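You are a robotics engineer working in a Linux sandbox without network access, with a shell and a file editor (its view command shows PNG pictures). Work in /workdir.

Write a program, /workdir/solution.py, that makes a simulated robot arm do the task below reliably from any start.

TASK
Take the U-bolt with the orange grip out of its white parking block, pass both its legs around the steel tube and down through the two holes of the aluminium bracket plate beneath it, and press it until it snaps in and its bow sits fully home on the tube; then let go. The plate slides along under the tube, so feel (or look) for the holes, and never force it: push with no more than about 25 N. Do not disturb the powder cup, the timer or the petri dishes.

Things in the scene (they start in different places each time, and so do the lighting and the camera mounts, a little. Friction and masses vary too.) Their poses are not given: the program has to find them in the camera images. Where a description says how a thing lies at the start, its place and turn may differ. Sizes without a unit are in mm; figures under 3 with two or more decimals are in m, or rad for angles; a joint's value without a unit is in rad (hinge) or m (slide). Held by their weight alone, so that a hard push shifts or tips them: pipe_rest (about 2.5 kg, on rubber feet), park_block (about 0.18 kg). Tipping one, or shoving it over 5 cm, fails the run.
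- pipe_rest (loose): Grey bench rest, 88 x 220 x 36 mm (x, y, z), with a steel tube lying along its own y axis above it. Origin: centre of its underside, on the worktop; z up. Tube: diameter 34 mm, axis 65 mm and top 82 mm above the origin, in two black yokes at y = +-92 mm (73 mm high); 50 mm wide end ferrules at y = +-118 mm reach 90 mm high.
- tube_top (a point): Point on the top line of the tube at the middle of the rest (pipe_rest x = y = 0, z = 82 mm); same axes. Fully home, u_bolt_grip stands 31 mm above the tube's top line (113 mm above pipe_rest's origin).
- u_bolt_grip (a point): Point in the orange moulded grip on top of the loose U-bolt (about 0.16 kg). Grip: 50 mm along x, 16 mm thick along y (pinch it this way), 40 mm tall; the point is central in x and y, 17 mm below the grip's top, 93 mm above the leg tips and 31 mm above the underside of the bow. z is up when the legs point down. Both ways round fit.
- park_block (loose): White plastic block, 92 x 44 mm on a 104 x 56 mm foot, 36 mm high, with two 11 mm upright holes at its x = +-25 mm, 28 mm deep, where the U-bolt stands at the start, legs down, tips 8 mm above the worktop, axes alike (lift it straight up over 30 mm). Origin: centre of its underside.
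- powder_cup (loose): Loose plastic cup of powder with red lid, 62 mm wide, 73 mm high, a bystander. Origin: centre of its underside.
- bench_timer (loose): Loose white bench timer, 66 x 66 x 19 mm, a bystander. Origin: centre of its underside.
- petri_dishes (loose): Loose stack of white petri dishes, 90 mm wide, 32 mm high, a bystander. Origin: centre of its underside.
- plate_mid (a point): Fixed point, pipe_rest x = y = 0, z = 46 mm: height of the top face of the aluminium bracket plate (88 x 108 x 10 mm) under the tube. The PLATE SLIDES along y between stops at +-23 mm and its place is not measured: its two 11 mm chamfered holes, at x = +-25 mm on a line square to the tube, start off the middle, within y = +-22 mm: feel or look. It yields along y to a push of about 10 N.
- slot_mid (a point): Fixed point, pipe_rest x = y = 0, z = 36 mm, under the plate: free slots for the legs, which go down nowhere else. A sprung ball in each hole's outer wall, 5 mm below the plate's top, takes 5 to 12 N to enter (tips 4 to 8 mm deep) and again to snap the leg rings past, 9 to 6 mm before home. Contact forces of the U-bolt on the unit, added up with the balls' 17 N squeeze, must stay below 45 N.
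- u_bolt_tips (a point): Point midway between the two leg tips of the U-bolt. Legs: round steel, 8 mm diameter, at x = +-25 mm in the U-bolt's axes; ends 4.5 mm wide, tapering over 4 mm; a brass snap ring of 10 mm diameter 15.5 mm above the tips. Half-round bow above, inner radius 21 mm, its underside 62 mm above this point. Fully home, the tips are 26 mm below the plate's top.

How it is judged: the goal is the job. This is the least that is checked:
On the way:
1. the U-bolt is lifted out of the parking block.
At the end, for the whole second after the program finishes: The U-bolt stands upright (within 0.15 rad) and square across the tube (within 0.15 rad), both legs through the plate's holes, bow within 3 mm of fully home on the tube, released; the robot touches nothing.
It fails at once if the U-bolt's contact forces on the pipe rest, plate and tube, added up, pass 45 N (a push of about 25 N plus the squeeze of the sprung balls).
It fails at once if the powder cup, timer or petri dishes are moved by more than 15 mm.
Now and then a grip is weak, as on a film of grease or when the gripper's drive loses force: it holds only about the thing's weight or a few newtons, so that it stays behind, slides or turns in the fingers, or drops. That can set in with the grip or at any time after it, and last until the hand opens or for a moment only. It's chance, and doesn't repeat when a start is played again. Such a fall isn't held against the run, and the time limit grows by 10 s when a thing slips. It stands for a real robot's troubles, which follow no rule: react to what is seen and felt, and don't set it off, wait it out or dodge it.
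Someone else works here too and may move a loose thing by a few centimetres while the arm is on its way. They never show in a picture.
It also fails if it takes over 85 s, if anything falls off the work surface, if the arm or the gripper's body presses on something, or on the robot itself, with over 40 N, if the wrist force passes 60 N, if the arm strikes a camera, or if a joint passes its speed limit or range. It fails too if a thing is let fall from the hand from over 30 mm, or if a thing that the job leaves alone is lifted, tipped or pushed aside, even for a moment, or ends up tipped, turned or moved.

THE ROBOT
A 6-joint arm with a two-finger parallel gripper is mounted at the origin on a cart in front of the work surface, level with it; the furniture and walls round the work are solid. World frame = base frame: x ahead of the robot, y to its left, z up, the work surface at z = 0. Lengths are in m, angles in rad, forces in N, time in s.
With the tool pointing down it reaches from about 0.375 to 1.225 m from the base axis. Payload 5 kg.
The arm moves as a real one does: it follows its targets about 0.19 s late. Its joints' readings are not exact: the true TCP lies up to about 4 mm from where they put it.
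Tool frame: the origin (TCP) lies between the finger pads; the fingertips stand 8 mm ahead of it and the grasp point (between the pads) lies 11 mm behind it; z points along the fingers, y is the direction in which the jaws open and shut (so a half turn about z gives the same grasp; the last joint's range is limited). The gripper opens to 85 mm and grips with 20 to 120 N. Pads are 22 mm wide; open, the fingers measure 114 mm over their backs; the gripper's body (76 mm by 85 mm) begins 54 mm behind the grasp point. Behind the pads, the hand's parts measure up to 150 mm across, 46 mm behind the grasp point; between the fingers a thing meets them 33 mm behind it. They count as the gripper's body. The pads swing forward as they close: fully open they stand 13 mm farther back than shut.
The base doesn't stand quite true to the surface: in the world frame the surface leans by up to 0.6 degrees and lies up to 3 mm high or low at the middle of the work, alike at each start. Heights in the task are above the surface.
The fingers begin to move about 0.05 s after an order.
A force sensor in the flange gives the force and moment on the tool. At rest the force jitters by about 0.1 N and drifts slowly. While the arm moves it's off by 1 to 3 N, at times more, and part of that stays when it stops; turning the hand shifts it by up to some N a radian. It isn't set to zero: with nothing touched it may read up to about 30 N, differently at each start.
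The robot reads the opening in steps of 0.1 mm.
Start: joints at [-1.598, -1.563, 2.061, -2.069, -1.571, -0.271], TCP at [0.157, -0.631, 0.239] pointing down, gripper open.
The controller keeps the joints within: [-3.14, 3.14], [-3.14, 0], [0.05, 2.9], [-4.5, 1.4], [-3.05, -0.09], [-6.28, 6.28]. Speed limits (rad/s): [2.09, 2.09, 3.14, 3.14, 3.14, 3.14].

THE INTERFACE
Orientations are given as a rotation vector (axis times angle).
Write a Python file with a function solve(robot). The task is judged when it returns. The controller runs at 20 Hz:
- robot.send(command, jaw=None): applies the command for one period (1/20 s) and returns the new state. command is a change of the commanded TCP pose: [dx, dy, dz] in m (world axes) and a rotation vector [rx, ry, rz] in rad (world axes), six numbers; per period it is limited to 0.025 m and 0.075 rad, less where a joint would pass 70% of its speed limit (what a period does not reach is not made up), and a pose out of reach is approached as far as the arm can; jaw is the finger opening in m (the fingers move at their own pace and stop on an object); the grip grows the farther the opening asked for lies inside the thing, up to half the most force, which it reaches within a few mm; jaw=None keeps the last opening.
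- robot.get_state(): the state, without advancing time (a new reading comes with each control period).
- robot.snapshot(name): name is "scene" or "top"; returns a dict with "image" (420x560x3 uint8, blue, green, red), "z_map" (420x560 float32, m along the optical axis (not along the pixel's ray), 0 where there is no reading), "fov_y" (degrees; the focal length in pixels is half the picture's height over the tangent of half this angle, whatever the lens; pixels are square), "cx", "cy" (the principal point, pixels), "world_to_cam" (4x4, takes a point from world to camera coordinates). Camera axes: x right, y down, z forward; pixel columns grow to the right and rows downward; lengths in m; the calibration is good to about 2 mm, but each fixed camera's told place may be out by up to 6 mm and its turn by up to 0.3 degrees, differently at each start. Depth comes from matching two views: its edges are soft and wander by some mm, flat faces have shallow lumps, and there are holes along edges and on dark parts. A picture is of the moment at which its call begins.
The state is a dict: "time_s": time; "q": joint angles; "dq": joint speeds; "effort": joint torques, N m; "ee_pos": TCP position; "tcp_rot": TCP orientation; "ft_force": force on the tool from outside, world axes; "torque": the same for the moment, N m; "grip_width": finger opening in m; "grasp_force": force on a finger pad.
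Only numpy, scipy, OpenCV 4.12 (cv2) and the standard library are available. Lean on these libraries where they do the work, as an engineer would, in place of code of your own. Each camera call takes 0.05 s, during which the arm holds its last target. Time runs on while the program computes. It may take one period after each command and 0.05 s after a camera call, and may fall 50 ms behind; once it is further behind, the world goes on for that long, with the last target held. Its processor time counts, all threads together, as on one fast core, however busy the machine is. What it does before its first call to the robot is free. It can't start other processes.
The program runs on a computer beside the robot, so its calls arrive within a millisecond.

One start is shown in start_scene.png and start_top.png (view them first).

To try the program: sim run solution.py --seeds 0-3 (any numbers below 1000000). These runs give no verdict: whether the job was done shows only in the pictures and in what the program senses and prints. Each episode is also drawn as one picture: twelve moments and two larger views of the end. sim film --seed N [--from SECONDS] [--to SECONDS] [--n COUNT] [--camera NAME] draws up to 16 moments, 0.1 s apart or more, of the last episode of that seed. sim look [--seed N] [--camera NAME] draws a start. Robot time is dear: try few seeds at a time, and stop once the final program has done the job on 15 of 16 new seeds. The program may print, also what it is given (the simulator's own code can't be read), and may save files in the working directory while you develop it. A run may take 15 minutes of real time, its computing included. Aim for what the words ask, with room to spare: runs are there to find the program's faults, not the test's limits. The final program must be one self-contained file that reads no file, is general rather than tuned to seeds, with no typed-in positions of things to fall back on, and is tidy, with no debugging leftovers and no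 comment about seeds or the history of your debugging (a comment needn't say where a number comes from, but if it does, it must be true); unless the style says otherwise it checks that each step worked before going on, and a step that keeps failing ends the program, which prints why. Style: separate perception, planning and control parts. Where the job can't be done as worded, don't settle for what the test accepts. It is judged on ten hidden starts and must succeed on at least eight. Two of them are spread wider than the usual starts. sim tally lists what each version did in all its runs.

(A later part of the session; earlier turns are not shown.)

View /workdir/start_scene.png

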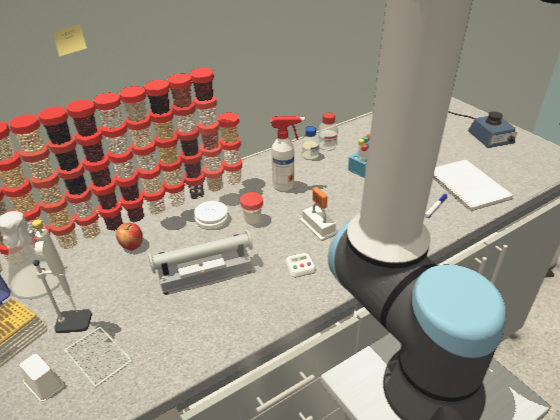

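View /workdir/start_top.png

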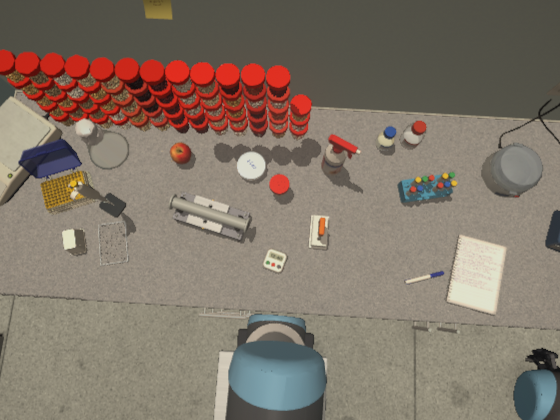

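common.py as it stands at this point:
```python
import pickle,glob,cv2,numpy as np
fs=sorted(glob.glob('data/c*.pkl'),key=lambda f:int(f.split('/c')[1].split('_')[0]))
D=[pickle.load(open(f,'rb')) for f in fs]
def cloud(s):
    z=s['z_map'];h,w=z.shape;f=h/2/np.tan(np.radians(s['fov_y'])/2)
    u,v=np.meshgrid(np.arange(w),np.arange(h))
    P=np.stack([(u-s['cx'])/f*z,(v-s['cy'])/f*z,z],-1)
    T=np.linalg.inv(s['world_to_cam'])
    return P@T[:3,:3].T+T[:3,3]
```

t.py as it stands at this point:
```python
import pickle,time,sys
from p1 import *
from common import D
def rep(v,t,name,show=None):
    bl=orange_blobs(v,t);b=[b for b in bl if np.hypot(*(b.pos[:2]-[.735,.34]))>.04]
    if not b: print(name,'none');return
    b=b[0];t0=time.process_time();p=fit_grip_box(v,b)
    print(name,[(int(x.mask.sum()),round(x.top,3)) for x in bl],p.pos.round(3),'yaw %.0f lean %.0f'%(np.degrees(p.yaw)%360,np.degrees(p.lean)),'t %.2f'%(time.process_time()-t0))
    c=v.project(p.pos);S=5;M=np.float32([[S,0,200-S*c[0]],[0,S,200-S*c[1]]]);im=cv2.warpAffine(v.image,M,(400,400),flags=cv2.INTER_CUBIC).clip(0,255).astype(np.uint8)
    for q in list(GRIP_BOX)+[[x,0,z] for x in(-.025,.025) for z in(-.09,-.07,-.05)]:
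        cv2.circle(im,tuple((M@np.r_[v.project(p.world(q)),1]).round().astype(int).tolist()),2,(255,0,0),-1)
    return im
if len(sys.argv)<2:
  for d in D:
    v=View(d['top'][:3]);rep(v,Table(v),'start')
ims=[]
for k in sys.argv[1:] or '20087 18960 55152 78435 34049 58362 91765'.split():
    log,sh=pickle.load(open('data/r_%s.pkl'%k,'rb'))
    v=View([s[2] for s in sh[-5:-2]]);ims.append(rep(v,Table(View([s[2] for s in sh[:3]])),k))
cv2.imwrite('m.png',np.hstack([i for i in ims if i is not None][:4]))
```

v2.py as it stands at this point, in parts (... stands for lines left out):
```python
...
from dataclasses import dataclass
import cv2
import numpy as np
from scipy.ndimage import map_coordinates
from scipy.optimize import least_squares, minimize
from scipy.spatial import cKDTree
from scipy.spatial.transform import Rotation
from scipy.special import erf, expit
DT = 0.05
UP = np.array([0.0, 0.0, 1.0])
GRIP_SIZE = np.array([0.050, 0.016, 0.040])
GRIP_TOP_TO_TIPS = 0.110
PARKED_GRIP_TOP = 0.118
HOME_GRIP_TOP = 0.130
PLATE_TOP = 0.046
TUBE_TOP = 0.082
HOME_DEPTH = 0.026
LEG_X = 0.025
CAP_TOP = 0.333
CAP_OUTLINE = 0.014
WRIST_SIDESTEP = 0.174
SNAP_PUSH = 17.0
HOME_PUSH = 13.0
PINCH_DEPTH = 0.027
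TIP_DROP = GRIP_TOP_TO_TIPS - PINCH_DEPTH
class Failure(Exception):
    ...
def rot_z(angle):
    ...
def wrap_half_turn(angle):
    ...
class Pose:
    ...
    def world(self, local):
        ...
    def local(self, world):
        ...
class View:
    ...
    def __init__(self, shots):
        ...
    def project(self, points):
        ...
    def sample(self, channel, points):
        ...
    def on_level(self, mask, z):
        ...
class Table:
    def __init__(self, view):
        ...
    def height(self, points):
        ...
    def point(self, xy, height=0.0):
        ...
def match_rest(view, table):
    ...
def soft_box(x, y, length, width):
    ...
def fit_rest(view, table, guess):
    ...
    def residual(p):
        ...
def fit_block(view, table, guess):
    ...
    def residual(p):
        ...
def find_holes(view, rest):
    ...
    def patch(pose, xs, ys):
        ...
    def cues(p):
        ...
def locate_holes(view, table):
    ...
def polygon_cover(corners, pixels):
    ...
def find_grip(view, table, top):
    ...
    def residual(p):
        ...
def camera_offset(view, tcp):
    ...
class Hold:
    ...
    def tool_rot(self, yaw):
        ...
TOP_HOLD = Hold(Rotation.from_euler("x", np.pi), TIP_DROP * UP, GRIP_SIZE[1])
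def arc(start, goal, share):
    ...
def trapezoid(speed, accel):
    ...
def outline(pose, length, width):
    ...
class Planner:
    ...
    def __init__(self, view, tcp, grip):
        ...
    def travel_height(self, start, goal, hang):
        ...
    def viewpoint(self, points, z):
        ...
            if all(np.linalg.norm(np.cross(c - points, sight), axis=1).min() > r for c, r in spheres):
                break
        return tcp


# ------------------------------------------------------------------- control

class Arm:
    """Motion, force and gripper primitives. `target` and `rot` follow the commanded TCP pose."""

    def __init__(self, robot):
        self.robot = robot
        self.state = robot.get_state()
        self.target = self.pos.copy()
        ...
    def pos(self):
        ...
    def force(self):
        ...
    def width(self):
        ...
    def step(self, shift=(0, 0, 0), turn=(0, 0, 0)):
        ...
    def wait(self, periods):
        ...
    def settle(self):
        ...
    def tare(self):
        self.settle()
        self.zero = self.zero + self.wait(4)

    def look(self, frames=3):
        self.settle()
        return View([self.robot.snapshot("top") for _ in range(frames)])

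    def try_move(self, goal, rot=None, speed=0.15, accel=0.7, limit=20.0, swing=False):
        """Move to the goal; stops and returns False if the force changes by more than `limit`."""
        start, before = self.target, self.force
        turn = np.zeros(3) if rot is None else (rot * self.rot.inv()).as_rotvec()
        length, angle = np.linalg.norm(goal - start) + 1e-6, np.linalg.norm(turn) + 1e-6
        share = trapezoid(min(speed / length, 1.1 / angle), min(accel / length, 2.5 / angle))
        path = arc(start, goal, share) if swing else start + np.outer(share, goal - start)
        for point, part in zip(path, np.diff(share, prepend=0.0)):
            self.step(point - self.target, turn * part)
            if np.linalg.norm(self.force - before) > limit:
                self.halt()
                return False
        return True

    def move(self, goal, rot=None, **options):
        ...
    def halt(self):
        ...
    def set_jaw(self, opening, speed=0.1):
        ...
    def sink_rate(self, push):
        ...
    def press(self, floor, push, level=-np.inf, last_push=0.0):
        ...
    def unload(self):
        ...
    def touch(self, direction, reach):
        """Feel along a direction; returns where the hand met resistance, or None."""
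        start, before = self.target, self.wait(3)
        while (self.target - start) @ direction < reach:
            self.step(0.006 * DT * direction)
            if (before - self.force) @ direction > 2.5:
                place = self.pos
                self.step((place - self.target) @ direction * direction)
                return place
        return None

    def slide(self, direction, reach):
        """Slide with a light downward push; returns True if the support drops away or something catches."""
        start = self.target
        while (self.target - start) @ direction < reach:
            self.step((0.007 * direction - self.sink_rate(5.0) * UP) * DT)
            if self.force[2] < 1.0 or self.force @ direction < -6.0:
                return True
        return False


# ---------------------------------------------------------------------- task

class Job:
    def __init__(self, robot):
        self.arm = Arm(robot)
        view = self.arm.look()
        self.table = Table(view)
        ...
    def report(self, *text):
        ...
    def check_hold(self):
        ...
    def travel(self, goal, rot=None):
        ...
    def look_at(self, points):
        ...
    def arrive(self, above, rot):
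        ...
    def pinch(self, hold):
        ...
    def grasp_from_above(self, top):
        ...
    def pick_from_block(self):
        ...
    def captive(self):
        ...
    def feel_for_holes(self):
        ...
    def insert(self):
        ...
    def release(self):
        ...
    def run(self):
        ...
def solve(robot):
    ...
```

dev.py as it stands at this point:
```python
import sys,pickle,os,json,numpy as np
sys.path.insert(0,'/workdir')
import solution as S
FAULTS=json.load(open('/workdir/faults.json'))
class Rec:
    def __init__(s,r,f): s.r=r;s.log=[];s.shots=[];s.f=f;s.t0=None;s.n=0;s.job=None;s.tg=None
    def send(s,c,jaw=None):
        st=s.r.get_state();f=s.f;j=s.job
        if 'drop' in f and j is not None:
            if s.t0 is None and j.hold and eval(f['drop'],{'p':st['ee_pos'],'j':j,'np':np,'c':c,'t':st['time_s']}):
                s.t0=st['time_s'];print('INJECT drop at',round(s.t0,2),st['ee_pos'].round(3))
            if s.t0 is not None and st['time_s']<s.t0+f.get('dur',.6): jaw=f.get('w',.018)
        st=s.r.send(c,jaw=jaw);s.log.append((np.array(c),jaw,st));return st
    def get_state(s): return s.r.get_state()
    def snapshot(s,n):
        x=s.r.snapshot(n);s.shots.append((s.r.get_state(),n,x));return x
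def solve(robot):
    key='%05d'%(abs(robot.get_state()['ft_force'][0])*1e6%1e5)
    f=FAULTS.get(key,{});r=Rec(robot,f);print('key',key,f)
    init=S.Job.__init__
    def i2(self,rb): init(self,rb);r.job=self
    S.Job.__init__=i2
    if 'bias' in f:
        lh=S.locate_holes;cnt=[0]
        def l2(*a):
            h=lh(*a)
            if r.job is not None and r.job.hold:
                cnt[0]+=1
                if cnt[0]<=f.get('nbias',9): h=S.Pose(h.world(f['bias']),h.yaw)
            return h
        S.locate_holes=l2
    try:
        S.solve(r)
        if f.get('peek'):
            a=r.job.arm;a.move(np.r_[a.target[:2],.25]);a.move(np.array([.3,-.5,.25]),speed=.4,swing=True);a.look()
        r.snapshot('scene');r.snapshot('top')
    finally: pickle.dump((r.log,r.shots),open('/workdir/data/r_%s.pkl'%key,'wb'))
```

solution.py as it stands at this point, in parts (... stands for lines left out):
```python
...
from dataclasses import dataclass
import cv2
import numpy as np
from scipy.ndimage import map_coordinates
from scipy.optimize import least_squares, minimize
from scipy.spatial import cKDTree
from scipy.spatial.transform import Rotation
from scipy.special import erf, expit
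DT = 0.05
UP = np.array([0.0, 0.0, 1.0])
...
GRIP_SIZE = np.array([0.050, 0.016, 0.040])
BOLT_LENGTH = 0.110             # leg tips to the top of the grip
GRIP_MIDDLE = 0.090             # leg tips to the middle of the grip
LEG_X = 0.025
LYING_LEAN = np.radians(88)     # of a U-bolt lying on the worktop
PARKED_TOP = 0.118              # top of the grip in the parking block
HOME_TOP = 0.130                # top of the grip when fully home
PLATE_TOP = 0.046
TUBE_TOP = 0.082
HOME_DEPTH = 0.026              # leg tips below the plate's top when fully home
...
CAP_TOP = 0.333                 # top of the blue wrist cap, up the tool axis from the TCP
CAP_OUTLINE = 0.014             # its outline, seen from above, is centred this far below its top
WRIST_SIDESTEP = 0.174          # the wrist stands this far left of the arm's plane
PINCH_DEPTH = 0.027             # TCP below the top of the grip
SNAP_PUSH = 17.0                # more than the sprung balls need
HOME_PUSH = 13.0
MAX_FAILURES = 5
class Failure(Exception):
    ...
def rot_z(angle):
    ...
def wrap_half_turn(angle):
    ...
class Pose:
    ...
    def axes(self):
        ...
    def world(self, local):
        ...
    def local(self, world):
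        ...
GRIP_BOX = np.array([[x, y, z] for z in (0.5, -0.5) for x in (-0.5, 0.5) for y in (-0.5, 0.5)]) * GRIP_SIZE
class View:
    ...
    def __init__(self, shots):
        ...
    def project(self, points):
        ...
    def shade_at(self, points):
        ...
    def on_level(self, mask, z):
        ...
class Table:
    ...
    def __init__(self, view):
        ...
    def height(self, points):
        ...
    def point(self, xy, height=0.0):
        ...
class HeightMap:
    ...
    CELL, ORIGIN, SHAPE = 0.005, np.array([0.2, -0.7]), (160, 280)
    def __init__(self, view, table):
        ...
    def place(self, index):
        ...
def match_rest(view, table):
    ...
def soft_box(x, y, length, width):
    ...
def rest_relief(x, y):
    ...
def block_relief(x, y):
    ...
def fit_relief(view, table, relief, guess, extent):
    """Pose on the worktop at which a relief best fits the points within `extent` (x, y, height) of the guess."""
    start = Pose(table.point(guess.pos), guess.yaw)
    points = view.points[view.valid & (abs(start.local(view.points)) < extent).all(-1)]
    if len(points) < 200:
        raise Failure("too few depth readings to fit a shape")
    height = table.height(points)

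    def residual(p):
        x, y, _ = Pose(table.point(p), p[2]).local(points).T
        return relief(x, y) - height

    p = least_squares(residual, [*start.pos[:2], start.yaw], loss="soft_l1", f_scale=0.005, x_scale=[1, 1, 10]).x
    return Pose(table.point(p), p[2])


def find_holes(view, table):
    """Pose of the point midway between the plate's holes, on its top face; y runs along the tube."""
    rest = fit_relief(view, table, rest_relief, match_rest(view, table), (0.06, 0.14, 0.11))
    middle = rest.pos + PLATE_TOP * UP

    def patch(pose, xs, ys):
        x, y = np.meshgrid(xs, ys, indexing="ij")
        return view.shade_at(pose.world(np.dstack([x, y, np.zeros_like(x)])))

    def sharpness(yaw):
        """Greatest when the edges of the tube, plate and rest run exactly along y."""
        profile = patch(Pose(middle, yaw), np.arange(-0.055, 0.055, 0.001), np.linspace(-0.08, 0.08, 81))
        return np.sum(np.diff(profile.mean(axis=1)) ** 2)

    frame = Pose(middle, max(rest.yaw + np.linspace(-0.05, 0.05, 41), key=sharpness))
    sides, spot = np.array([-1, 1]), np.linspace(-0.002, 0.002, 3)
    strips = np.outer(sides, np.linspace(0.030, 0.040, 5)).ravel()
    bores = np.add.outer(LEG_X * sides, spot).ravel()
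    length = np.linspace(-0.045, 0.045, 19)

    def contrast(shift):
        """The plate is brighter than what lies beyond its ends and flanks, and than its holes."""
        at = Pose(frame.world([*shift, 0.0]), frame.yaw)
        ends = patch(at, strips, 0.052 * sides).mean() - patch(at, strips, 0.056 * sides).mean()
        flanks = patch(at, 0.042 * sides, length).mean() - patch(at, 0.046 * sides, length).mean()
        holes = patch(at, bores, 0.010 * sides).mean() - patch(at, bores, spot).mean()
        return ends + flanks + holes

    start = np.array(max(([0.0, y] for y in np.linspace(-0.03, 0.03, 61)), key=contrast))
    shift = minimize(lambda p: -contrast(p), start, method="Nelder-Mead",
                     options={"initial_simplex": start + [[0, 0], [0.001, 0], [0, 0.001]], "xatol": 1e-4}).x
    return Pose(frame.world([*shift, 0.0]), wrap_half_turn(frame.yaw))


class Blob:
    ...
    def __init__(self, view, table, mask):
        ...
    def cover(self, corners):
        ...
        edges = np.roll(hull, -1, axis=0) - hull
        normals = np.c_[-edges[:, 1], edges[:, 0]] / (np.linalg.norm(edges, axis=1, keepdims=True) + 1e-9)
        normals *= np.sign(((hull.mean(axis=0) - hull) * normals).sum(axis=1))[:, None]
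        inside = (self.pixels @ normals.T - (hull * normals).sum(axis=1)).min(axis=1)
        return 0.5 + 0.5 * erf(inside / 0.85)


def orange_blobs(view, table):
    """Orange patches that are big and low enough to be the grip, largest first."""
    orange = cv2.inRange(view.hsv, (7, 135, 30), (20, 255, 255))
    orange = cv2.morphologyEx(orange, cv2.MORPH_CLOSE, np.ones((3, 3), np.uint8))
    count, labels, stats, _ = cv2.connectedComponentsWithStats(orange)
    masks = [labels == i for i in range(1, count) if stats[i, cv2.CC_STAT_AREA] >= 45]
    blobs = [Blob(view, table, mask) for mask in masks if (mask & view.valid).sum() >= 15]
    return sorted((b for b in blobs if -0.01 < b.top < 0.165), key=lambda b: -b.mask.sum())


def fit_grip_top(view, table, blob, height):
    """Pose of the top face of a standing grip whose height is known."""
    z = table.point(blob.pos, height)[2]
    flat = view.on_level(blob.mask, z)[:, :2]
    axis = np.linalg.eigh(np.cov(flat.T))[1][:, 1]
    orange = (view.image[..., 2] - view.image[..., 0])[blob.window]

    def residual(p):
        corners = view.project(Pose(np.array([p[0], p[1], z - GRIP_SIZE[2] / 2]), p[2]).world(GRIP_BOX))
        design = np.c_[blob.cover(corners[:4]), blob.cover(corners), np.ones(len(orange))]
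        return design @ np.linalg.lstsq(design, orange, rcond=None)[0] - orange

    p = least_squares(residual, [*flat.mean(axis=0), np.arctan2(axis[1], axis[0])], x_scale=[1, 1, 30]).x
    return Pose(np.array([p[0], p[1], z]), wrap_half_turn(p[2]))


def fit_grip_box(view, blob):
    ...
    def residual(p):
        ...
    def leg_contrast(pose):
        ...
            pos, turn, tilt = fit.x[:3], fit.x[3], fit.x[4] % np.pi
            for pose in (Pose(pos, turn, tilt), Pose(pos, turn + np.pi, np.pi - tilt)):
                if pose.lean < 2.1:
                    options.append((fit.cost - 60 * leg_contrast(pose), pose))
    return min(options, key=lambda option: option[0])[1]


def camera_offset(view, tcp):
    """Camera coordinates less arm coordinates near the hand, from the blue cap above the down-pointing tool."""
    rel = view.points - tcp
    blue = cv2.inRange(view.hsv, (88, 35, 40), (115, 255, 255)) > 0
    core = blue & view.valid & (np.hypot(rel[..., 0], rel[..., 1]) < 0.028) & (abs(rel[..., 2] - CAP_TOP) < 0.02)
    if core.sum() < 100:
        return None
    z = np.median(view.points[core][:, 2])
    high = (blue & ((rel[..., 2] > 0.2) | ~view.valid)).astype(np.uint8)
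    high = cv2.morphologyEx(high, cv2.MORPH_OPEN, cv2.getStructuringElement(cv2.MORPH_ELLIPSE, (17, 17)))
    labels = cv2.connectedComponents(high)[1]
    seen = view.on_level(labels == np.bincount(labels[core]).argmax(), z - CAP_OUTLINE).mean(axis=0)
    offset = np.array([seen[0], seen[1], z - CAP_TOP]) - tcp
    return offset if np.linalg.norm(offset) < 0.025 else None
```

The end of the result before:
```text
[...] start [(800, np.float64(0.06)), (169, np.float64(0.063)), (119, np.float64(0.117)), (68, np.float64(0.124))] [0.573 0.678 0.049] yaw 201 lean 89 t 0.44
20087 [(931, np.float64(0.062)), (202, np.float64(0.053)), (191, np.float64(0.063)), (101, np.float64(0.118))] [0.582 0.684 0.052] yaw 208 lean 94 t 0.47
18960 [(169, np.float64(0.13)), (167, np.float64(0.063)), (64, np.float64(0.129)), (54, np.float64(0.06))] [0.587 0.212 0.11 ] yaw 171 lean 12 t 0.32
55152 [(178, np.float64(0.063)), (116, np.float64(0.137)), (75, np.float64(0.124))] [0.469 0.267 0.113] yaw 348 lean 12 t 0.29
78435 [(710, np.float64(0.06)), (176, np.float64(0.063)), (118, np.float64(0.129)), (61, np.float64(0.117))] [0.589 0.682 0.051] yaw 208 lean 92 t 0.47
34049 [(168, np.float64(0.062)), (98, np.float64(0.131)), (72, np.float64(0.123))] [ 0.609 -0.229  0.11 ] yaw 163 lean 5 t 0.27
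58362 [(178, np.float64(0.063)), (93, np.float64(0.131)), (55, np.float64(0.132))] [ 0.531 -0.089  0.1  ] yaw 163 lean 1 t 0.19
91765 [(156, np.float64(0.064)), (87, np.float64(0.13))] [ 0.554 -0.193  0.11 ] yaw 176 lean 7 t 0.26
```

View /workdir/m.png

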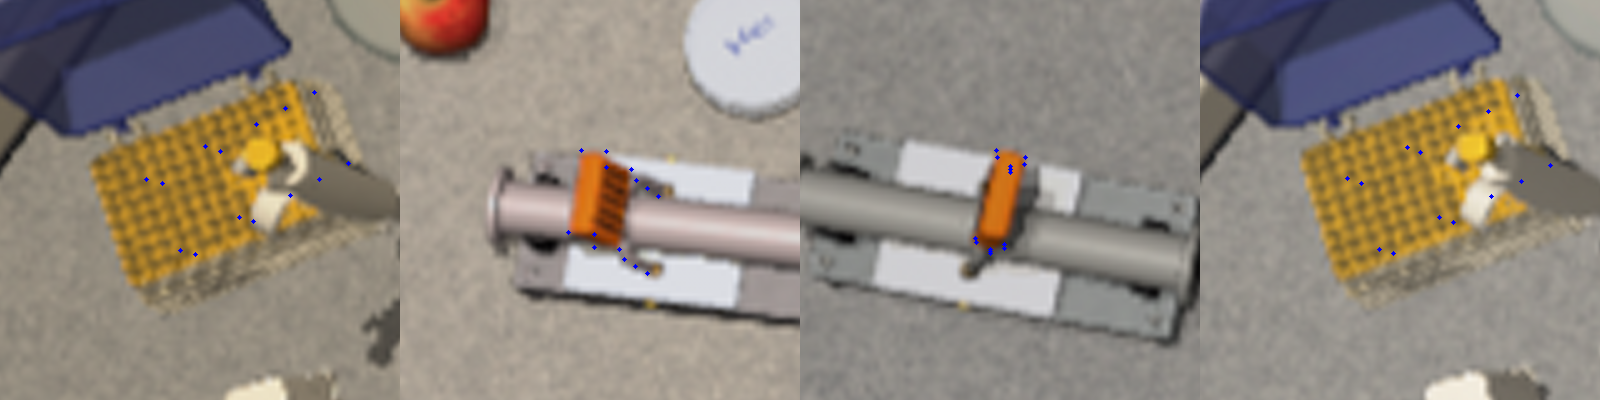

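```bash
cd /workdir; python3 - <<'E'
s=open('p1.py').read()
s=s.replace('''    """Pose on the worktop at which a relief best fits the points within `extent` (x, y, height) of the guess."""''','''    """Pose at which a relief best fits the points within `extent` (x, y, height) of the guess, and the misfit."""''')
s=s.replace('''    p = least_squares(residual, [*start.pos[:2], start.yaw], loss="soft_l1", f_scale=0.005, x_scale=[1, 1, 10]).x
    return Pose(table.point(p), p[2])
''','''    fit = least_squares(residual, [*start.pos[:2], start.yaw], loss="soft_l1", f_scale=0.005, x_scale=[1, 1, 10])
    return Pose(table.point(fit.x), fit.x[2]), np.mean(abs(fit.fun))
''')
s=s.replace("    rest = fit_relief(","    rest, _ = fit_relief(")
a=s.index('def orange_blobs');b=s.index('def fit_grip_top')
s=s[:a]+'''def orange_blobs(view, table, least_area):
    """Orange patches that are small and low enough to be the grip, largest first."""
    orange = cv2.inRange(view.hsv, (7, 140, 30), (19, 255, 255))
    orange = cv2.morphologyEx(orange, cv2.MORPH_CLOSE, np.ones((3, 3), np.uint8))
    count, labels, stats, _ = cv2.connectedComponentsWithStats(orange)
    masks = [labels == i for i in range(1, count) if least_area <= stats[i, cv2.CC_STAT_AREA] <= 350]
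    blobs = [Blob(view, table, mask) for mask in masks if (mask & view.valid).sum() > least_area / 3]
    return sorted((b for b in blobs if -0.01 < b.top < 0.165), key=lambda b: -b.mask.sum())


'''+s[b:]
s=s.replace('''def camera_offset''','''def find_parked(view, table, blob):
    """If the blob is a grip standing in the parking block: its top, and where that would be without any lean."""
    if abs(blob.top - PARKED_TOP) > 0.015:
        return None
    top = fit_grip_top(view, table, blob, PARKED_TOP)
    try:
        block, misfit = fit_relief(view, table, block_relief, top, (0.065, 0.045, 0.045))
    except Failure:
        return None
    aside = top.local(block.pos)[1]
    if misfit > 0.0055 or abs(aside) > 0.025:
        return None
    return top, top.world([0.0, aside, 0.0])


@dataclass
class Sighting:
    """What the camera says of the U-bolt."""
    state: str                  # "parked", "home", "standing" (in the plate, not home) or "fallen"
    grip: Pose                  # the top of the grip, or its middle when fallen
    upright: np.ndarray = None  # where the top would be if the bolt did not lean in its holes


class Scene:
    """The worktop, the plate's holes and the U-bolt, in camera coordinates."""

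    def __init__(self, view):
        self.table = Table(view)
        self.holes = find_holes(view, self.table)
        blobs = orange_blobs(view, self.table, 15)
        for blob in blobs:
            parked = blob.mask.sum() >= 45 and find_parked(view, self.table, blob)
            if parked:
                break
        else:
            raise Failure("no U-bolt in its parking block is in view")
        self.bolt = Sighting("parked", *parked)
        self.decoys = [b.pos for b in blobs if np.linalg.norm(b.pos - blob.pos) > 0.06]

    def see_holes(self, view):
        self.holes = find_holes(view, self.table)

    def see_bolt(self, view):
        blobs = [b for b in orange_blobs(view, self.table, 45)
                 if all(np.linalg.norm(b.pos - decoy) > 0.03 for decoy in self.decoys)]
        if not blobs:
            raise Failure("the U-bolt is not in view")
        self.bolt = self.classify(view, blobs[0])

    def classify(self, view, blob):
        at_rest = np.linalg.norm(self.holes.local(blob.pos)[:2]) < 0.09
        parked = not at_rest and find_parked(view, self.table, blob)
        if parked:
            return Sighting("parked", *parked)
        middle = fit_grip_box(view, blob)
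        if middle.lean > 0.55:
            return Sighting("fallen", middle)
        self.see_holes(view)
        top = fit_grip_top(view, self.table, blob, max(blob.top, HOME_TOP))
        x, y, _ = self.holes.local(top.pos)
        askew = abs(wrap_half_turn(top.yaw - self.holes.yaw))
        if abs(x) > 0.012 or abs(y) > 0.055 or askew > 0.25:
            return Sighting("fallen", middle)
        home = blob.top < HOME_TOP + 0.004 and abs(x) < 0.006 and abs(y) < 0.010 and askew < 0.1
        upright = self.holes.world([x, 0.0, np.hypot(blob.top - PLATE_TOP, y)])
        return Sighting("home" if home else "standing", Pose(top.pos, self.holes.yaw), upright)


def camera_offset''')
s+='''# ================================================================== planning

POINTING_DOWN = Rotation.from_euler("x", np.pi)


@dataclass
class Hold:
    """How the hand holds the U-bolt, in the bolt's axes with the origin between its tips."""
    rot: Rotation
    tcp: np.ndarray
    width: float

    def tool_rot(self, yaw, lean=0.0):
        return Rotation.from_euler("xz", [lean, yaw]) * self.rot


TOP_HOLD = Hold(POINTING_DOWN, (BOLT_LENGTH - PINCH_DEPTH) * UP, GRIP_SIZE[1])


def side_hold(grip, tool_rot, tcp):
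    """The hold of a tool that pinches the narrow ends of a grip whose middle has the given pose."""
    rot = Rotation.from_matrix(grip.axes).inv() * tool_rot
    return Hold(rot, grip.local(tcp) * [0, 1, 1] + GRIP_MIDDLE * UP, GRIP_SIZE[0])


def nearest_yaw(hold, yaw, rot):
    """Of the two ways round that fit, the one that turns the hand least from `rot`."""
    return min((yaw, yaw + np.pi), key=lambda a: (hold.tool_rot(a) * rot.inv()).magnitude())


def route(start, goal, share):
    """Points on the straight line to the goal, bent outwards where it would pass close to the base."""
    points = start + np.outer(share, goal - start)
    least = min(0.45, np.hypot(*start[:2]), np.hypot(*goal[:2]))
    points[:, :2] *= np.maximum(1.0, least / np.hypot(points[:, 0], points[:, 1]))[:, None]
    return points


def trapezoid(speed, accel):
    """Share of a move done after each period, for limits given in moves per s and per s^2."""
    speed = min(speed, np.sqrt(accel))
    periods = int(np.ceil((1 / speed + speed / accel) / DT))
    t = (np.arange(periods) + 0.5) * DT
    share = np.cumsum(np.minimum(speed, accel * np.minimum(t, t[::-1])))
    return share / share[-1]


def outline(pose, length, width):
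    """Nine points spread over a level rectangle round the pose."""
    level = Pose(pose.pos, pose.yaw)
    return level.world([[x * length, y * width, 0] for x in (-0.5, 0, 0.5) for y in (-0.5, 0, 0.5)])


def free_spot(view, table, grip):
    """Nearest bare place to lay the U-bolt, legs to the right, with room for a slanted hand on its left."""
    points = view.points[view.valid]
    height = table.height(view.points).astype(np.float32)
    height = cv2.medianBlur(np.where(view.valid, height, np.float32(0)), 5)[view.valid]
    own = (abs(grip.local(points) + 0.035 * UP) < [0.04, 0.025, 0.065]).all(axis=1)
    keep = ~own & (abs(height) > 0.008) & (abs(points[:, 0] - 0.55) < 0.3) & (abs(points[:, 1]) < 0.7)
    points, height = points[keep], np.where(height < 0, 1.0, height)[keep]
    spots = np.mgrid[0.44:0.66:0.02, -0.34:0.3:0.02].reshape(2, -1).T
    for spot in sorted(spots, key=lambda s: np.linalg.norm(s - grip.pos[:2])):
        x, y = (points[:, :2] - spot).T
        if not np.any((abs(x) < 0.085) & (y > -0.11) & (y < 0.3) & (height > y - 0.055) & (height < 0.3) | 
                      (abs(x) < 0.085) & (abs(y) < 0.11) & (height == 1.0)):
            return table.point(spot)
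    raise Failure("there is no room to lay the U-bolt down")


class Planner:
    """Chooses safe heights and viewpoints from the first picture of the bench."""

    def __init__(self, view, tcp, grip):
        self.eye = view.eye
        points = view.points[view.valid]
        robot = (points[:, 0] < 0.3) | (points[:, 2] > 0.4) | (np.hypot(*(points - tcp)[:, :2].T) < 0.2)
        bolt = np.hypot(*(points - grip.pos)[:, :2].T) < 0.04
        self.obstacles = points[~robot & ~bolt & (points[:, 2] > 0.05)]

    def travel_height(self, start, goal, hang):
        """TCP height that clears everything along the way, with something hanging `hang` below it."""
        path = route(start, goal, np.linspace(0, 1, 40))
        distance = cKDTree(path[:, :2]).query(self.obstacles[:, :2], distance_upper_bound=0.1)[0]
        z = self.obstacles[:, 2]
        return np.r_[z[distance < 0.05] + hang, z[distance < 0.1], HOME_TOP + 0.01, TUBE_TOP + hang].max() + 0.025

    def viewpoint(self, points, z, rot):
        """Nearest TCP place, clockwise of the points, from which the wrist hides none of them."""
        sight = self.eye - points
        sight /= np.linalg.norm(sight, axis=1, keepdims=True)
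        radius = np.clip(np.hypot(*points.mean(axis=0)[:2]), 0.48, 0.58)
        back = -rot.apply(UP)
        for azimuth in np.arctan2(points[:, 1], points[:, 0]).min() - np.arange(0.0, 0.7, 0.02):
            tcp = rot_z(azimuth) @ [radius, 0.0, z]
            inward = -rot_z(azimuth - np.arcsin(WRIST_SIDESTEP / radius))[:, 0]
            spheres = [(tcp + 0.04 * back, 0.07), (tcp + 0.3 * back, 0.06), (tcp + 0.27 * back + 0.12 * inward, 0.085)]
            if all(np.linalg.norm(np.cross(centre - points, sight), axis=1).min() > r for centre, r in spheres):
                break
        return tcp


'''
v=open('v2.py').read()
c=v[v.index('class Arm:'):v.index('# ---------------------------------------------------------------------- task')]
c=c.replace("arc(start, goal, share) if swing","route(start, goal, share) if round_base").replace("swing=False","round_base=False")
c=c.replace('''        start, before = self.target, self.wait(3)
        while (self.target - start) @ direction < reach:
            self.step(0.006 * DT * direction)
            if (before - self.force) @ direction > 2.5:
''','''        start = self.target
        while (self.target - start) @ direction < reach:
            self.step(0.006 * DT * direction)
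            if self.force @ direction < -2.5:
''')
s+='# =================================================================== control\n\n'+c
s+='''# ====================================================================== task

class Job:
    """The steps of the task. `hold` is None while the hand is empty; arm = camera coordinates - `offset`."""

    def __init__(self, robot):
        self.arm = Arm(robot)
        view = self.arm.look()
        self.scene = Scene(view)
        self.planner = Planner(view, self.arm.pos, self.scene.bolt.grip)
        self.hold = None
        self.offset = np.zeros(3)
        self.last_held = None

    def report(self, text):
        print(f"{self.arm.state['time_s']:5.1f} s  {text}")

    # ---- moving and looking

    def travel(self, goal, rot=None):
        """Go at a safe height to the goal or to a place above it."""
        arm = self.arm
        hang = self.hold.tcp[2] + 0.01 if self.hold else 0.01
        z = max(self.planner.travel_height(arm.target, goal, hang), goal[2])
        if arm.target[2] < z - 0.005:
            arm.move(np.r_[arm.target[:2], z])
        arm.move(np.r_[goal[:2], z], rot, speed=0.25 if self.hold else 0.4, round_base=True)
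        self.check_hold()

    def look_at(self, points):
        """Step aside until the camera sees the points, and take a picture."""
        self.travel(self.planner.viewpoint(points, self.arm.target[2], self.arm.rot))
        return self.arm.look()

    def arrive(self, above, rot):
        """Go over a place of work and, if the wrist cap faces up, match the camera to the arm there."""
        self.travel(above, rot)
        self.arm.move(above)
        if rot.apply(UP)[2] < -0.999:
            offset = camera_offset(self.arm.look(2), self.arm.pos)
            if offset is None:
                self.report("the wrist cap is not in view; keeping the last camera offset")
            else:
                self.offset = offset

    def find_bolt(self):
        """Look over the ground that the U-bolt has covered since it was last seen."""
        if self.last_held is None:
            places = outline(self.scene.bolt.grip, 0.14, 0.14)
        else:
            places = np.vstack([outline(Pose(p * [1, 1, 0], 0.0), 0.16, 0.30) for p in self.last_held])
        self.scene.see_bolt(self.look_at(places))
        self.last_held = None

    # ---- grasping

    def check_hold(self):
        if self.hold is None:
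            return
        self.last_held = [*(self.last_held or [])[-1:], self.arm.pos]
        if abs(self.arm.width - self.hold.width) > 0.003:
            self.hold = None
            raise Failure("the U-bolt is not between the fingers")

    def pinch(self, hold):
        self.arm.set_jaw(hold.width - 0.008, speed=0.035)
        self.hold = hold
        self.check_hold()

    def release(self):
        """Let go and draw back along the tool."""
        arm = self.arm
        arm.unload()
        arm.set_jaw(min(max(arm.width + 0.02, 0.06), 0.085), speed=0.06)
        self.hold = None
        arm.move(arm.target - 0.05 * arm.rot.apply(UP))

    def grasp_standing(self, bolt):
        """Come down round the grip, draw it upright in its holes and pinch it."""
        arm = self.arm
        rot = TOP_HOLD.tool_rot(bolt.grip.yaw)
        top, upright = bolt.grip.pos - self.offset, bolt.upright - self.offset
        arm.jaw = 0.070
        self.travel(top + 0.02 * UP, rot)
        arm.move(top + 0.018 * UP)
        arm.settle()
        arm.move(np.r_[top[:2], upright[2] - PINCH_DEPTH], speed=0.04, limit=5.0)
        arm.jaw = 0.042
        arm.move(upright - PINCH_DEPTH * UP, speed=0.03, limit=12.0)
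        arm.tare()
        self.pinch(TOP_HOLD)

    def lift(self):
        self.arm.move(self.arm.target + 0.05 * UP, speed=0.06, accel=0.3, limit=12.0)
        self.arm.wait(3)
        self.check_hold()

    def lower_around(self, floor):
        """Sink the open fingers to `floor`, or to just above what they meet; True if they met something."""
        arm = self.arm
        arm.tare()
        met = not arm.try_move(np.r_[arm.target[:2], floor], speed=0.008, limit=2.5)
        if met:
            arm.wait(3)
            arm.move(arm.pos + 0.006 * UP)      # the fingertips swing forward as they close
            arm.settle()
        return met

    def grasp_fallen(self, grip):
        """Pinch the narrow ends of the grip from straight above, and lift."""
        arm = self.arm
        rot = TOP_HOLD.tool_rot(nearest_yaw(TOP_HOLD, grip.yaw + np.pi / 2, POINTING_DOWN))
        grip = Pose(grip.pos - self.offset, grip.yaw, grip.lean)
        arm.jaw = 0.070
        self.travel(grip.pos, rot)
        arm.move(grip.pos + 0.04 * UP, speed=0.1, limit=8.0)
        arm.move(grip.pos + 0.015 * UP, speed=0.03, limit=5.0)
        self.lower_around(grip.pos[2] - 0.003)
        self.pinch(side_hold(grip, rot, arm.pos))
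        self.lift()

    def lay_down_and_regrasp(self, spot, lean):
        """Lay the U-bolt flat and pinch it again at a slant, from which the hand can stand it up."""
        arm = self.arm
        flat = Pose(spot + GRIP_SIZE[1] / 2 * UP, np.pi, LYING_LEAN)
        tcp = flat.world(self.hold.tcp - GRIP_MIDDLE * UP)
        self.travel(tcp, self.hold.tool_rot(flat.yaw, lean))
        arm.move(tcp + 0.06 * UP)
        arm.move(tcp + 0.012 * UP, self.hold.tool_rot(flat.yaw, flat.lean), speed=0.06, limit=8.0)
        arm.tare()
        arm.try_move(tcp - 0.012 * UP, speed=0.008, limit=3.0)
        self.check_hold()
        self.hold = None
        arm.set_jaw(0.070, speed=0.05)
        slant = Rotation.from_euler("x", -np.pi / 4) * TOP_HOLD.tool_rot(
            nearest_yaw(TOP_HOLD, np.pi / 2, arm.rot))
        arm.move(arm.target + 0.018 * UP)
        arm.move(flat.pos + 0.016 * UP, slant)
        if not self.lower_around(flat.pos[2] - 0.015):
            raise Failure("the fingers did not find the worktop")
        flat.pos[2] = arm.pos[2] - 0.005
        self.pinch(side_hold(flat, slant, arm.pos))
        self.lift()

    def fetch(self):
        """Get the U-bolt into the hand. The deciding look comes after the approach: things may be moved."""
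        scene = self.scene
        if scene.bolt.state != "standing":
            above = np.r_[scene.bolt.grip.pos[:2], max(scene.bolt.grip.pos[2], PARKED_TOP) + 0.035]
            self.arrive(above, TOP_HOLD.tool_rot(scene.bolt.grip.yaw if scene.bolt.state == "parked" else 0.0))
            view = self.look_at(outline(scene.bolt.grip, 0.14, 0.14 if scene.bolt.state == "parked" else 0.26))
            scene.see_bolt(view)
        bolt = scene.bolt
        self.report(f"the U-bolt is {bolt.state} at {np.round(bolt.grip.pos, 3)}")
        if bolt.state == "parked":
            self.grasp_standing(bolt)
            self.lift()
        elif bolt.state == "standing":
            self.grasp_standing(bolt)
        elif bolt.state == "fallen":
            self.report(f"{bolt.grip}")
            spot = free_spot(view, scene.table, bolt.grip) if bolt.grip.lean > 1.05 else None
            self.grasp_fallen(bolt.grip)
            if spot is not None:
                self.lay_down_and_regrasp(spot - self.offset, bolt.grip.lean)

    # ---- inserting

    def bring_to_holes(self):
        """Carry the U-bolt over the tube and lower it to the plate; returns the TCP with the tips at the holes."""
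        arm, scene, hold = self.arm, self.scene, self.hold
        clear = (TUBE_TOP - PLATE_TOP + 0.035) * UP

        def pose():
            holes = Pose(scene.holes.pos - self.offset, nearest_yaw(hold, scene.holes.yaw, arm.rot))
            return holes.world(hold.tcp), hold.tool_rot(holes.yaw)

        mouth, rot = pose()
        self.arrive(mouth + clear, rot)
        scene.see_holes(self.look_at(outline(scene.holes, 0.11, 0.26)))
        mouth, rot = pose()
        self.report(f"the holes are at {np.round(scene.holes.pos, 3)}")
        self.travel(mouth + clear, rot)
        arm.move(mouth + clear - 0.025 * UP, speed=0.06, limit=6.0)
        arm.tare()
        self.check_hold()
        arm.try_move(mouth + 0.001 * UP, speed=0.010, limit=3.0)
        return mouth

    def legs_are_in_holes(self):
        """Legs in the holes resist a light push along the tube; legs resting on the plate do not."""
        arm = self.arm
        arm.unload()
        eased = arm.target + 0.001 * UP
        arm.move(eased)
        caught = arm.touch(self.scene.holes.axes[:, 1], 0.007) is not None
        arm.move(eased, speed=0.02)
        return caught

    def feel_for_holes(self):
        """Centre the legs on the tube by touch, then slide their tips along the plate until they drop."""
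        arm = self.arm
        across, along, _ = self.scene.holes.axes.T
        arm.move(arm.target + 0.001 * UP)
        sides = [arm.touch(across, 0.012), arm.touch(-across, 0.018)]
        if any(side is None for side in sides):
            raise Failure("the legs do not straddle the tube")
        self.report(f"centring, play {(sides[0] - sides[1]) @ across * 1000:.1f} mm")
        centre = np.mean(sides, axis=0)
        arm.move(centre, speed=0.02)
        arm.tare()
        if arm.press(centre[2] - 0.005, 6.0) and not (arm.slide(along, 0.011) or arm.slide(-along, 0.022)):
            raise Failure("no holes to be felt in the plate")

    def press_home(self, mouth):
        """Press until the bow stops on the tube. `mouth` is the TCP's height with the tips at the plate's top."""
        arm = self.arm
        near_home = mouth - HOME_DEPTH + 0.0035
        searched = regripped = False
        while True:
            self.check_hold()
            stopped = arm.press(mouth - HOME_DEPTH - 0.006, SNAP_PUSH, near_home, HOME_PUSH)
            self.check_hold()
            self.report(f"pressed {(mouth - arm.pos[2]) * 1000:.1f} mm deep with {arm.force[2]:.1f} N")
            if stopped and arm.pos[2] < near_home and not regripped:
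                return
            if not stopped and not regripped and self.hold is TOP_HOLD:
                self.report("the grip slides in the fingers; gripping again")
                regripped = True
                arm.set_jaw(0.028, speed=0.05)
                arm.move(arm.target + 0.012 * UP)
                self.pinch(TOP_HOLD)
            elif self.legs_are_in_holes():
                return
            elif searched:
                raise Failure("the legs do not enter the holes")
            else:
                self.report("missed the holes; feeling for them")
                searched = True
                self.feel_for_holes()

    # ---- the whole job

    def attempt(self):
        """Carry on from wherever the U-bolt is; raises Failure unless it ends up home."""
        scene = self.scene
        if self.hold is None:
            if self.last_held is not None:
                self.find_bolt()
            if scene.bolt.state == "home":
                return
            self.fetch()
        if scene.bolt.state == "standing":
            mouth = scene.holes.pos[2] - self.offset[2] + TOP_HOLD.tcp[2]
        else:
            mouth = self.bring_to_holes()[2]
        self.press_home(mouth)
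        self.release()
        self.find_bolt()
        if scene.bolt.state != "home":
            raise Failure(f"the U-bolt is {scene.bolt.state}, not home")

    def back_off(self):
        """Get clear after a failed step, keeping hold of the U-bolt if it is still in the hand."""
        arm = self.arm
        if self.hold is None:
            arm.jaw = 0.070
            arm.wait(8)
        else:
            self.scene.bolt.state = "held"
        if arm.target[2] < 0.17:
            arm.try_move(np.r_[arm.target[:2], 0.17], speed=0.06)

    def run(self):
        for _ in range(MAX_FAILURES):
            try:
                self.attempt()
            except Failure as failure:
                self.report(f"failed: {failure}")
                self.back_off()
            else:
                lean = self.scene.holes.local(self.scene.bolt.grip.pos)[1] / (HOME_TOP - PLATE_TOP)
                self.report(f"done: the U-bolt is home and leans {abs(lean):.2f} rad")
                return
        raise Failure(f"gave up after {MAX_FAILURES} failed tries")


def solve(robot):
    try:
        Job(robot).run()
    except Failure as failure:
        print(f"Stopped: {failure}")
'''
open('solution.py','w').write(s)
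d=open('dev.py').read()
d=d.replace("S.locate_holes","S.find_holes").replace("swing=True","round_base=True")
d=d.replace("        r.snapshot('scene')","""        if f.get('linger'):
            j=r.job;j.arm.wait(100);j.scene.see_bolt(j.arm.look());print('later',j.scene.bolt.state,j.scene.holes.local(j.scene.bolt.grip.pos).round(4))
        r.snapshot('scene')""")
d=d.replace("    if 'bias' in f:","""    cl=S.Scene.classify
    def c2(self,v,b):
        o=cl(self,v,b);print('      [blob %d px top %.4f %s]'%(b.mask.sum(),b.top,o.state));return o
    S.Scene.classify=c2
    if 'bias' in f:""")
open('dev.py','w').write(d)
E
cat > t.py <<'E'
import pickle,time,sys
import solution as S
from solution import *
from common import D
fr=S.fit_relief
def f2(v,t,r,g,e):
    o=fr(v,t,r,g,e)
    if r is block_relief: print('   block',g.pos.round(2),round(o[1],4))
    return o
S.fit_relief=f2
for d in D:
    v=View(d['top'][:3]);t0=time.process_time();s=Scene(v);print(s.bolt.grip.pos.round(3),len(s.decoys),round(time.process_time()-t0,2))
    for b in orange_blobs(v,s.table,45)[1:]:
        if np.linalg.norm(b.pos-s.bolt.grip.pos)>.05: print('  decoy',b.pos.round(2),b.mask.sum(),find_parked(v,s.table,b))
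for k in('petri','lean1','lean2'):
    log,sh=pickle.load(open('keep/%s.pkl'%k,'rb'))
    s=Scene(View([x[2] for x in sh[:3]]));v=View([x[2] for x in sh[-5:-2]]);s.see_bolt(v);print(k,s.bolt)
    if k=='petri':t0=time.process_time();print(free_spot(v,s.table,s.bolt.grip),time.process_time()-t0)
E
OMP_NUM_THREADS=1 python3 t.py
```

```text
   block [0.56 0.15 0.12] 0.0027
[0.558 0.147 0.12 ] 2 0.32
   block [0.66 0.27 0.12] 0.003
[0.656 0.27  0.122] 3 0.33
   block [0.82 0.46 0.12] 0.0059
  decoy [0.83 0.46 0.1 ] 68 None
   block [ 0.44 -0.19  0.12] 0.0026
[ 0.437 -0.186  0.118] 3 0.32
  decoy [0.82 0.69 0.12] 53 None
   block [ 0.56 -0.28  0.12] 0.0032
[ 0.56  -0.276  0.116] 3 0.32
   block [0.81 0.46 0.12] 0.0053
  decoy [0.82 0.46 0.1 ] 97 None
   block [0.59 0.31 0.11] 0.0033
[0.591 0.315 0.11 ] 2 0.32
  decoy [0.82 0.45 0.11] 46 None
   block [ 0.56 -0.27  0.12] 0.0027
[ 0.559 -0.267  0.119] 2 0.32
  decoy [0.82 0.45 0.12] 47 None
   block [0.55 0.2  0.12] 0.0028
[0.554 0.199 0.121] 1 0.31
   block [ 0.57 -0.25  0.12] 0.003
[ 0.569 -0.254  0.116] 3 0.32
  decoy [0.82 0.69 0.12] 85 None
   block [0.81 0.46 0.12] 0.0054
  decoy [0.82 0.46 0.12] 50 (Pose(pos=array([0.81384475, 0.45733322, 0.11774707]), yaw=np.float64(-0.9648849012368528), lean=0.0), array([0.83039286, 0.46879858, 0.11774707]))
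   block [0.54 0.11 0.12] 0.0023
[0.544 0.11  0.117] 4 0.32
   block [0.81 0.45 0.12] 0.0052
  decoy [0.82 0.45 0.1 ] 73 None
   block [ 0.58 -0.11  0.12] 0.0028
[ 0.576 -0.113  0.119] 3 0.31
   block [0.82 0.46 0.12] 0.0058
  decoy [0.83 0.45 0.11] 50 None
   block [0.49 0.28 0.12] 0.0027
[0.49  0.285 0.125] 4 0.31
   block [0.81 0.45 0.12] 0.0049
  decoy [0.82 0.46 0.11] 56 (Pose(pos=array([0.80972421, 0.45437969, 0.12397948]), yaw=np.float64(-0.9604991886829946), lean=0.0), array([0.82519919, 0.46520229, 0.12397948]))
   block [0.5  0.18 0.12] 0.0027
[0.499 0.181 0.119] 2 0.31
   block [0.8  0.45 0.12] 0.0056
  decoy [0.81 0.45 0.11] 49 None
   block [ 0.56 -0.28  0.12] 0.0034
petri Sighting(state='fallen', grip=Pose(pos=array([0.74297084, 0.09277036, 0.03988396]), yaw=np.float64(2.6314940837327847), lean=np.float64(1.36673609453453)), upright=None)
[ 0.58        0.         -0.00123563] 0.044594154999999525
   block [ 0.56 -0.27  0.12] 0.0026
lean1 Sighting(state='standing', grip=Pose(pos=array([0.58629954, 0.21392504, 0.13203501]), yaw=np.float64(-0.15327856377858606), lean=0.0), upright=array([0.58209624, 0.18671747, 0.13641089]))
   block [ 0.57 -0.25  0.12] 0.003
lean2 Sighting(state='fallen', grip=Pose(pos=array([0.4686364 , 0.26709877, 0.11255427]), yaw=np.float64(6.069836688137111), lean=np.float64(0.20485087252282597)), upright=None)
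```

```bash
cd /workdir; python3 - <<'E'
s=open('solution.py').read()
a=s.index('def free_spot');b=s.index('class Planner')
s=s[:a]+'''def free_spot(view, table, grip):
    """Nearest bare place to lay the U-bolt, legs to the right, with room for a slanted hand on its left."""
    height = cv2.medianBlur(np.float32(np.where(view.valid, abs(table.height(view.points)), 0)), 5)
    own = (abs(grip.local(view.points) + 0.035 * UP) < [0.04, 0.025, 0.065]).all(axis=-1)
    things = view.valid & ~own & (height > 0.008)
    hidden = view.on_level(things, table.point(grip.pos)[2])
    places = np.vstack([view.points[things], hidden])[::2, :2]
    heights = np.r_[height[things], np.full(len(hidden), 0.01)][::2]
    spots = np.mgrid[0.42:0.68:0.02, -0.36:0.32:0.02].reshape(2, -1).T
    for spot in sorted(spots, key=lambda s: np.linalg.norm(s - grip.pos[:2])):
        x, y = (places - spot).T
        if not np.any((abs(x) < 0.08) & (y > -0.11) & (y < 0.3) & (heights > y - 0.055)):
            return table.point(spot)
    raise Failure("there is no room to lay the U-bolt down")


'''+s[b:]
s=s.replace("if len(points) < 200:","if len(points) < 600:").replace("misfit > 0.0055","misfit > 0.0045")
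s=s.replace('''            if scene.bolt.state == "home":
                return
            self.fetch()
''','''            if scene.bolt.state != "home":
                self.fetch()
            if scene.bolt.state == "home":
                return
''')
open('solution.py','w').write(s)
E
OMP_NUM_THREADS=1 python3 t.py | cut -c1-150 | grep -v None
cat > faults.json <<'E'
{"20087":{"drop":"p[1]>-0.15"},
 "18960":{"drop":"p[1]>0.1 and p[2]<0.16","linger":1},
 "87635":{"bias":[0.003,0.008,0],"linger":1},
 "55152":{"drop":"p[1]>-0.1"}}
E
sim run dev.py --seeds 1,3,5,7 | grep -v drawn
```

```text
   block [0.56 0.15 0.12] 0.0027
[0.558 0.147 0.12 ] 2 0.35
   block [0.66 0.27 0.12] 0.003
[0.656 0.27  0.122] 3 0.34
   block [0.82 0.46 0.12] 0.0059
   block [ 0.44 -0.19  0.12] 0.0026
[ 0.437 -0.186  0.118] 3 0.33
   block [ 0.56 -0.28  0.12] 0.0032
[ 0.56  -0.276  0.116] 3 0.33
   block [0.81 0.46 0.12] 0.0053
   block [0.59 0.31 0.11] 0.0033
[0.591 0.315 0.11 ] 2 0.33
   block [ 0.56 -0.27  0.12] 0.0027
[ 0.559 -0.267  0.119] 2 0.32
   block [0.55 0.2  0.12] 0.0028
[0.554 0.199 0.121] 1 0.32
   block [ 0.57 -0.25  0.12] 0.003
[ 0.569 -0.254  0.116] 3 0.33
   block [0.81 0.46 0.12] 0.0054
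   block [0.54 0.11 0.12] 0.0023
[0.544 0.11  0.117] 4 0.33
   block [0.81 0.45 0.12] 0.0052
   block [ 0.58 -0.11  0.12] 0.0028
[ 0.576 -0.113  0.119] 3 0.34
   block [0.82 0.46 0.12] 0.0058
   block [0.49 0.28 0.12] 0.0027
[0.49  0.285 0.125] 4 0.33
   block [0.81 0.45 0.12] 0.0049
   block [0.5  0.18 0.12] 0.0027
[0.499 0.181 0.119] 2 0.33
   block [0.8  0.45 0.12] 0.0056
   block [ 0.56 -0.28  0.12] 0.0034
petri Sighting(state='fallen', grip=Pose(pos=array([0.74297084, 0.09277036, 0.03988396]), yaw=np.float64(2.6314940837327847), lean=np.float64(1.366736
[ 0.58        0.         -0.00123563] 0.18189772100000035
   block [ 0.56 -0.27  0.12] 0.0026
lean1 Sighting(state='standing', grip=Pose(pos=array([0.58629954, 0.21392504, 0.13203501]), yaw=np.float64(-0.15327856377858606), lean=0.0), upright=a
   block [ 0.57 -0.25  0.12] 0.003
lean2 Sighting(state='fallen', grip=Pose(pos=array([0.4686364 , 0.26709877, 0.11255427]), yaw=np.float64(6.069836688137111), lean=np.float64(0.2048508
seed 1: stopped at 30.56 s: the force at the wrist passed 60 N (30.56 s, 1.38 s of it while the program computed)
  peaks (forces smoothed over 0.04 s; joint_speed as a share of its limit): {'wrist_N': 60.14, 'joint_speed': 0.4}
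  printed:
    key 20087 {'drop': 'p[1]>-0.15'}
          [blob 126 px top 0.1170 parked]
      5.0 s  the U-bolt is parked at [ 0.559 -0.284  0.116]
    INJECT drop at 12.92 [ 0.571 -0.139  0.203]
     14.5 s  failed: the U-bolt is not between the fingers
          [blob 198 px top 0.0204 fallen]
          [blob 198 px top 0.0208 fallen]
     22.7 s  the U-bolt is fallen at [0.58  0.036 0.005]
     22.7 s  Pose(pos=array([0.57976863, 0.03637463, 0.00477796]), yaw=np.float64(3.105095272301518), lean=np.float64(0.8673608373434349))
seed 3: ran (62.7 s, 2.1 s of it while the program computed)
  peaks (forces smoothed over 0.04 s; joint_speed as a share of its limit): {'wrist_N': 16.43, 'joint_speed': 0.38}; upsets: ['pipe_rest was moved 25 mm at 13.3 s']
  printed:
    key 87635 {'bias': [0.003, 0.008, 0], 'linger': 1}
          [blob 106 px top 0.1181 parked]
      5.0 s  the U-bolt is parked at [ 0.435 -0.192  0.118]
     17.2 s  the holes are at [0.428 0.284 0.044]
     30.3 s  pressed 13.1 mm deep with 18.4 N
     32.5 s  missed the holes; feeling for them
     35.0 s  centring, play 8.8 mm
     46.5 s  pressed 32.1 mm deep with 4.2 N
     46.5 s  the grip slides in the fingers; gripping again
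     50.2 s  pressed 27.2 mm deep with 15.4 N
          [blob 137 px top 0.1315 home]
     54.7 s  done: the U-bolt is home and leans 0.05 rad
          [blob 137 px top 0.1312 home]
    later home [-0.0004  0.0039  0.0852]
seed 5: ran (45.38 s, 2.77 s of it while the program computed)
  peaks (forces smoothed over 0.04 s; joint_speed as a share of its limit): {'wrist_N': 15.79, 'joint_speed': 0.33}
  printed:
    key 18960 {'drop': 'p[1]>0.1 and p[2]<0.16', 'linger': 1}
          [blob 98 px top 0.1185 parked]
      4.8 s  the U-bolt is parked at [ 0.557 -0.273  0.119]
     16.3 s  the holes are at [0.581 0.185 0.048]
    INJECT drop at 21.35 [0.584 0.185 0.16 ]
     22.6 s  failed: the U-bolt is not between the fingers
          [blob 117 px top 0.1347 standing]
     25.2 s  the U-bolt is standing at [0.582 0.188 0.136]
     33.5 s  pressed 28.8 mm deep with 14.9 N
          [blob 110 px top 0.1287 home]
     37.4 s  done: the U-bolt is home and leans 0.01 rad
          [blob 109 px top 0.1297 home]
    later home [-0.     -0.0005  0.084 ]
seed 7: stopped at 79.66 s: the force at the wrist passed 60 N (79.66 s, 3.19 s of it while the program computed)
  peaks (forces smoothed over 0.04 s; joint_speed as a share of its limit): {'wrist_N': 61.24, 'joint_speed': 0.51}
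  printed:
    key 55152 {'drop': 'p[1]>-0.1'}
          [blob 132 px top 0.1169 parked]
      4.9 s  the U-bolt is parked at [ 0.571 -0.26   0.116]
    INJECT drop at 12.74 [ 0.538 -0.099  0.207]
     14.3 s  failed: the U-bolt is not between the fingers
          [blob 203 px top 0.0213 fallen]
          [blob 204 px top 0.0216 fallen]
     22.2 s  the U-bolt is fallen at [0.504 0.05  0.008]
     22.2 s  Pose(pos=array([0.50371811, 0.04987644, 0.00842724]), yaw=np.float64(3.4661726025220765), lean=np.float64(1.5712651473305743))
     29.8 s  failed: the U-bolt is not between the fingers
          [blob 203 px top 0.0213 fallen]
          [blob 203 px top 0.0221 fallen]
     39.3 s  the U-bolt is fallen at [0.507 0.05  0.009]
     39.3 s  Pose(pos=array([0.50706352, 0.05035584, 0.00889496]), yaw=np.float64(3.4364905077204804), lean=np.float64(1.5674443897927155))
     62.1 s  failed: the U-bolt is not between the fingers
          [blob 204 px top 0.0206 fallen]
          [blob 204 px top 0.0201 fallen]
     71.8 s  the U-bolt is fallen at [0.583 0.139 0.006]
     71.8 s  Pose(pos=array([0.58270446, 0.13924803, 0.00638914]), yaw=np.float64(3.149869900832509), lean=np.float64(1.4604419759750344))
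4 run
```

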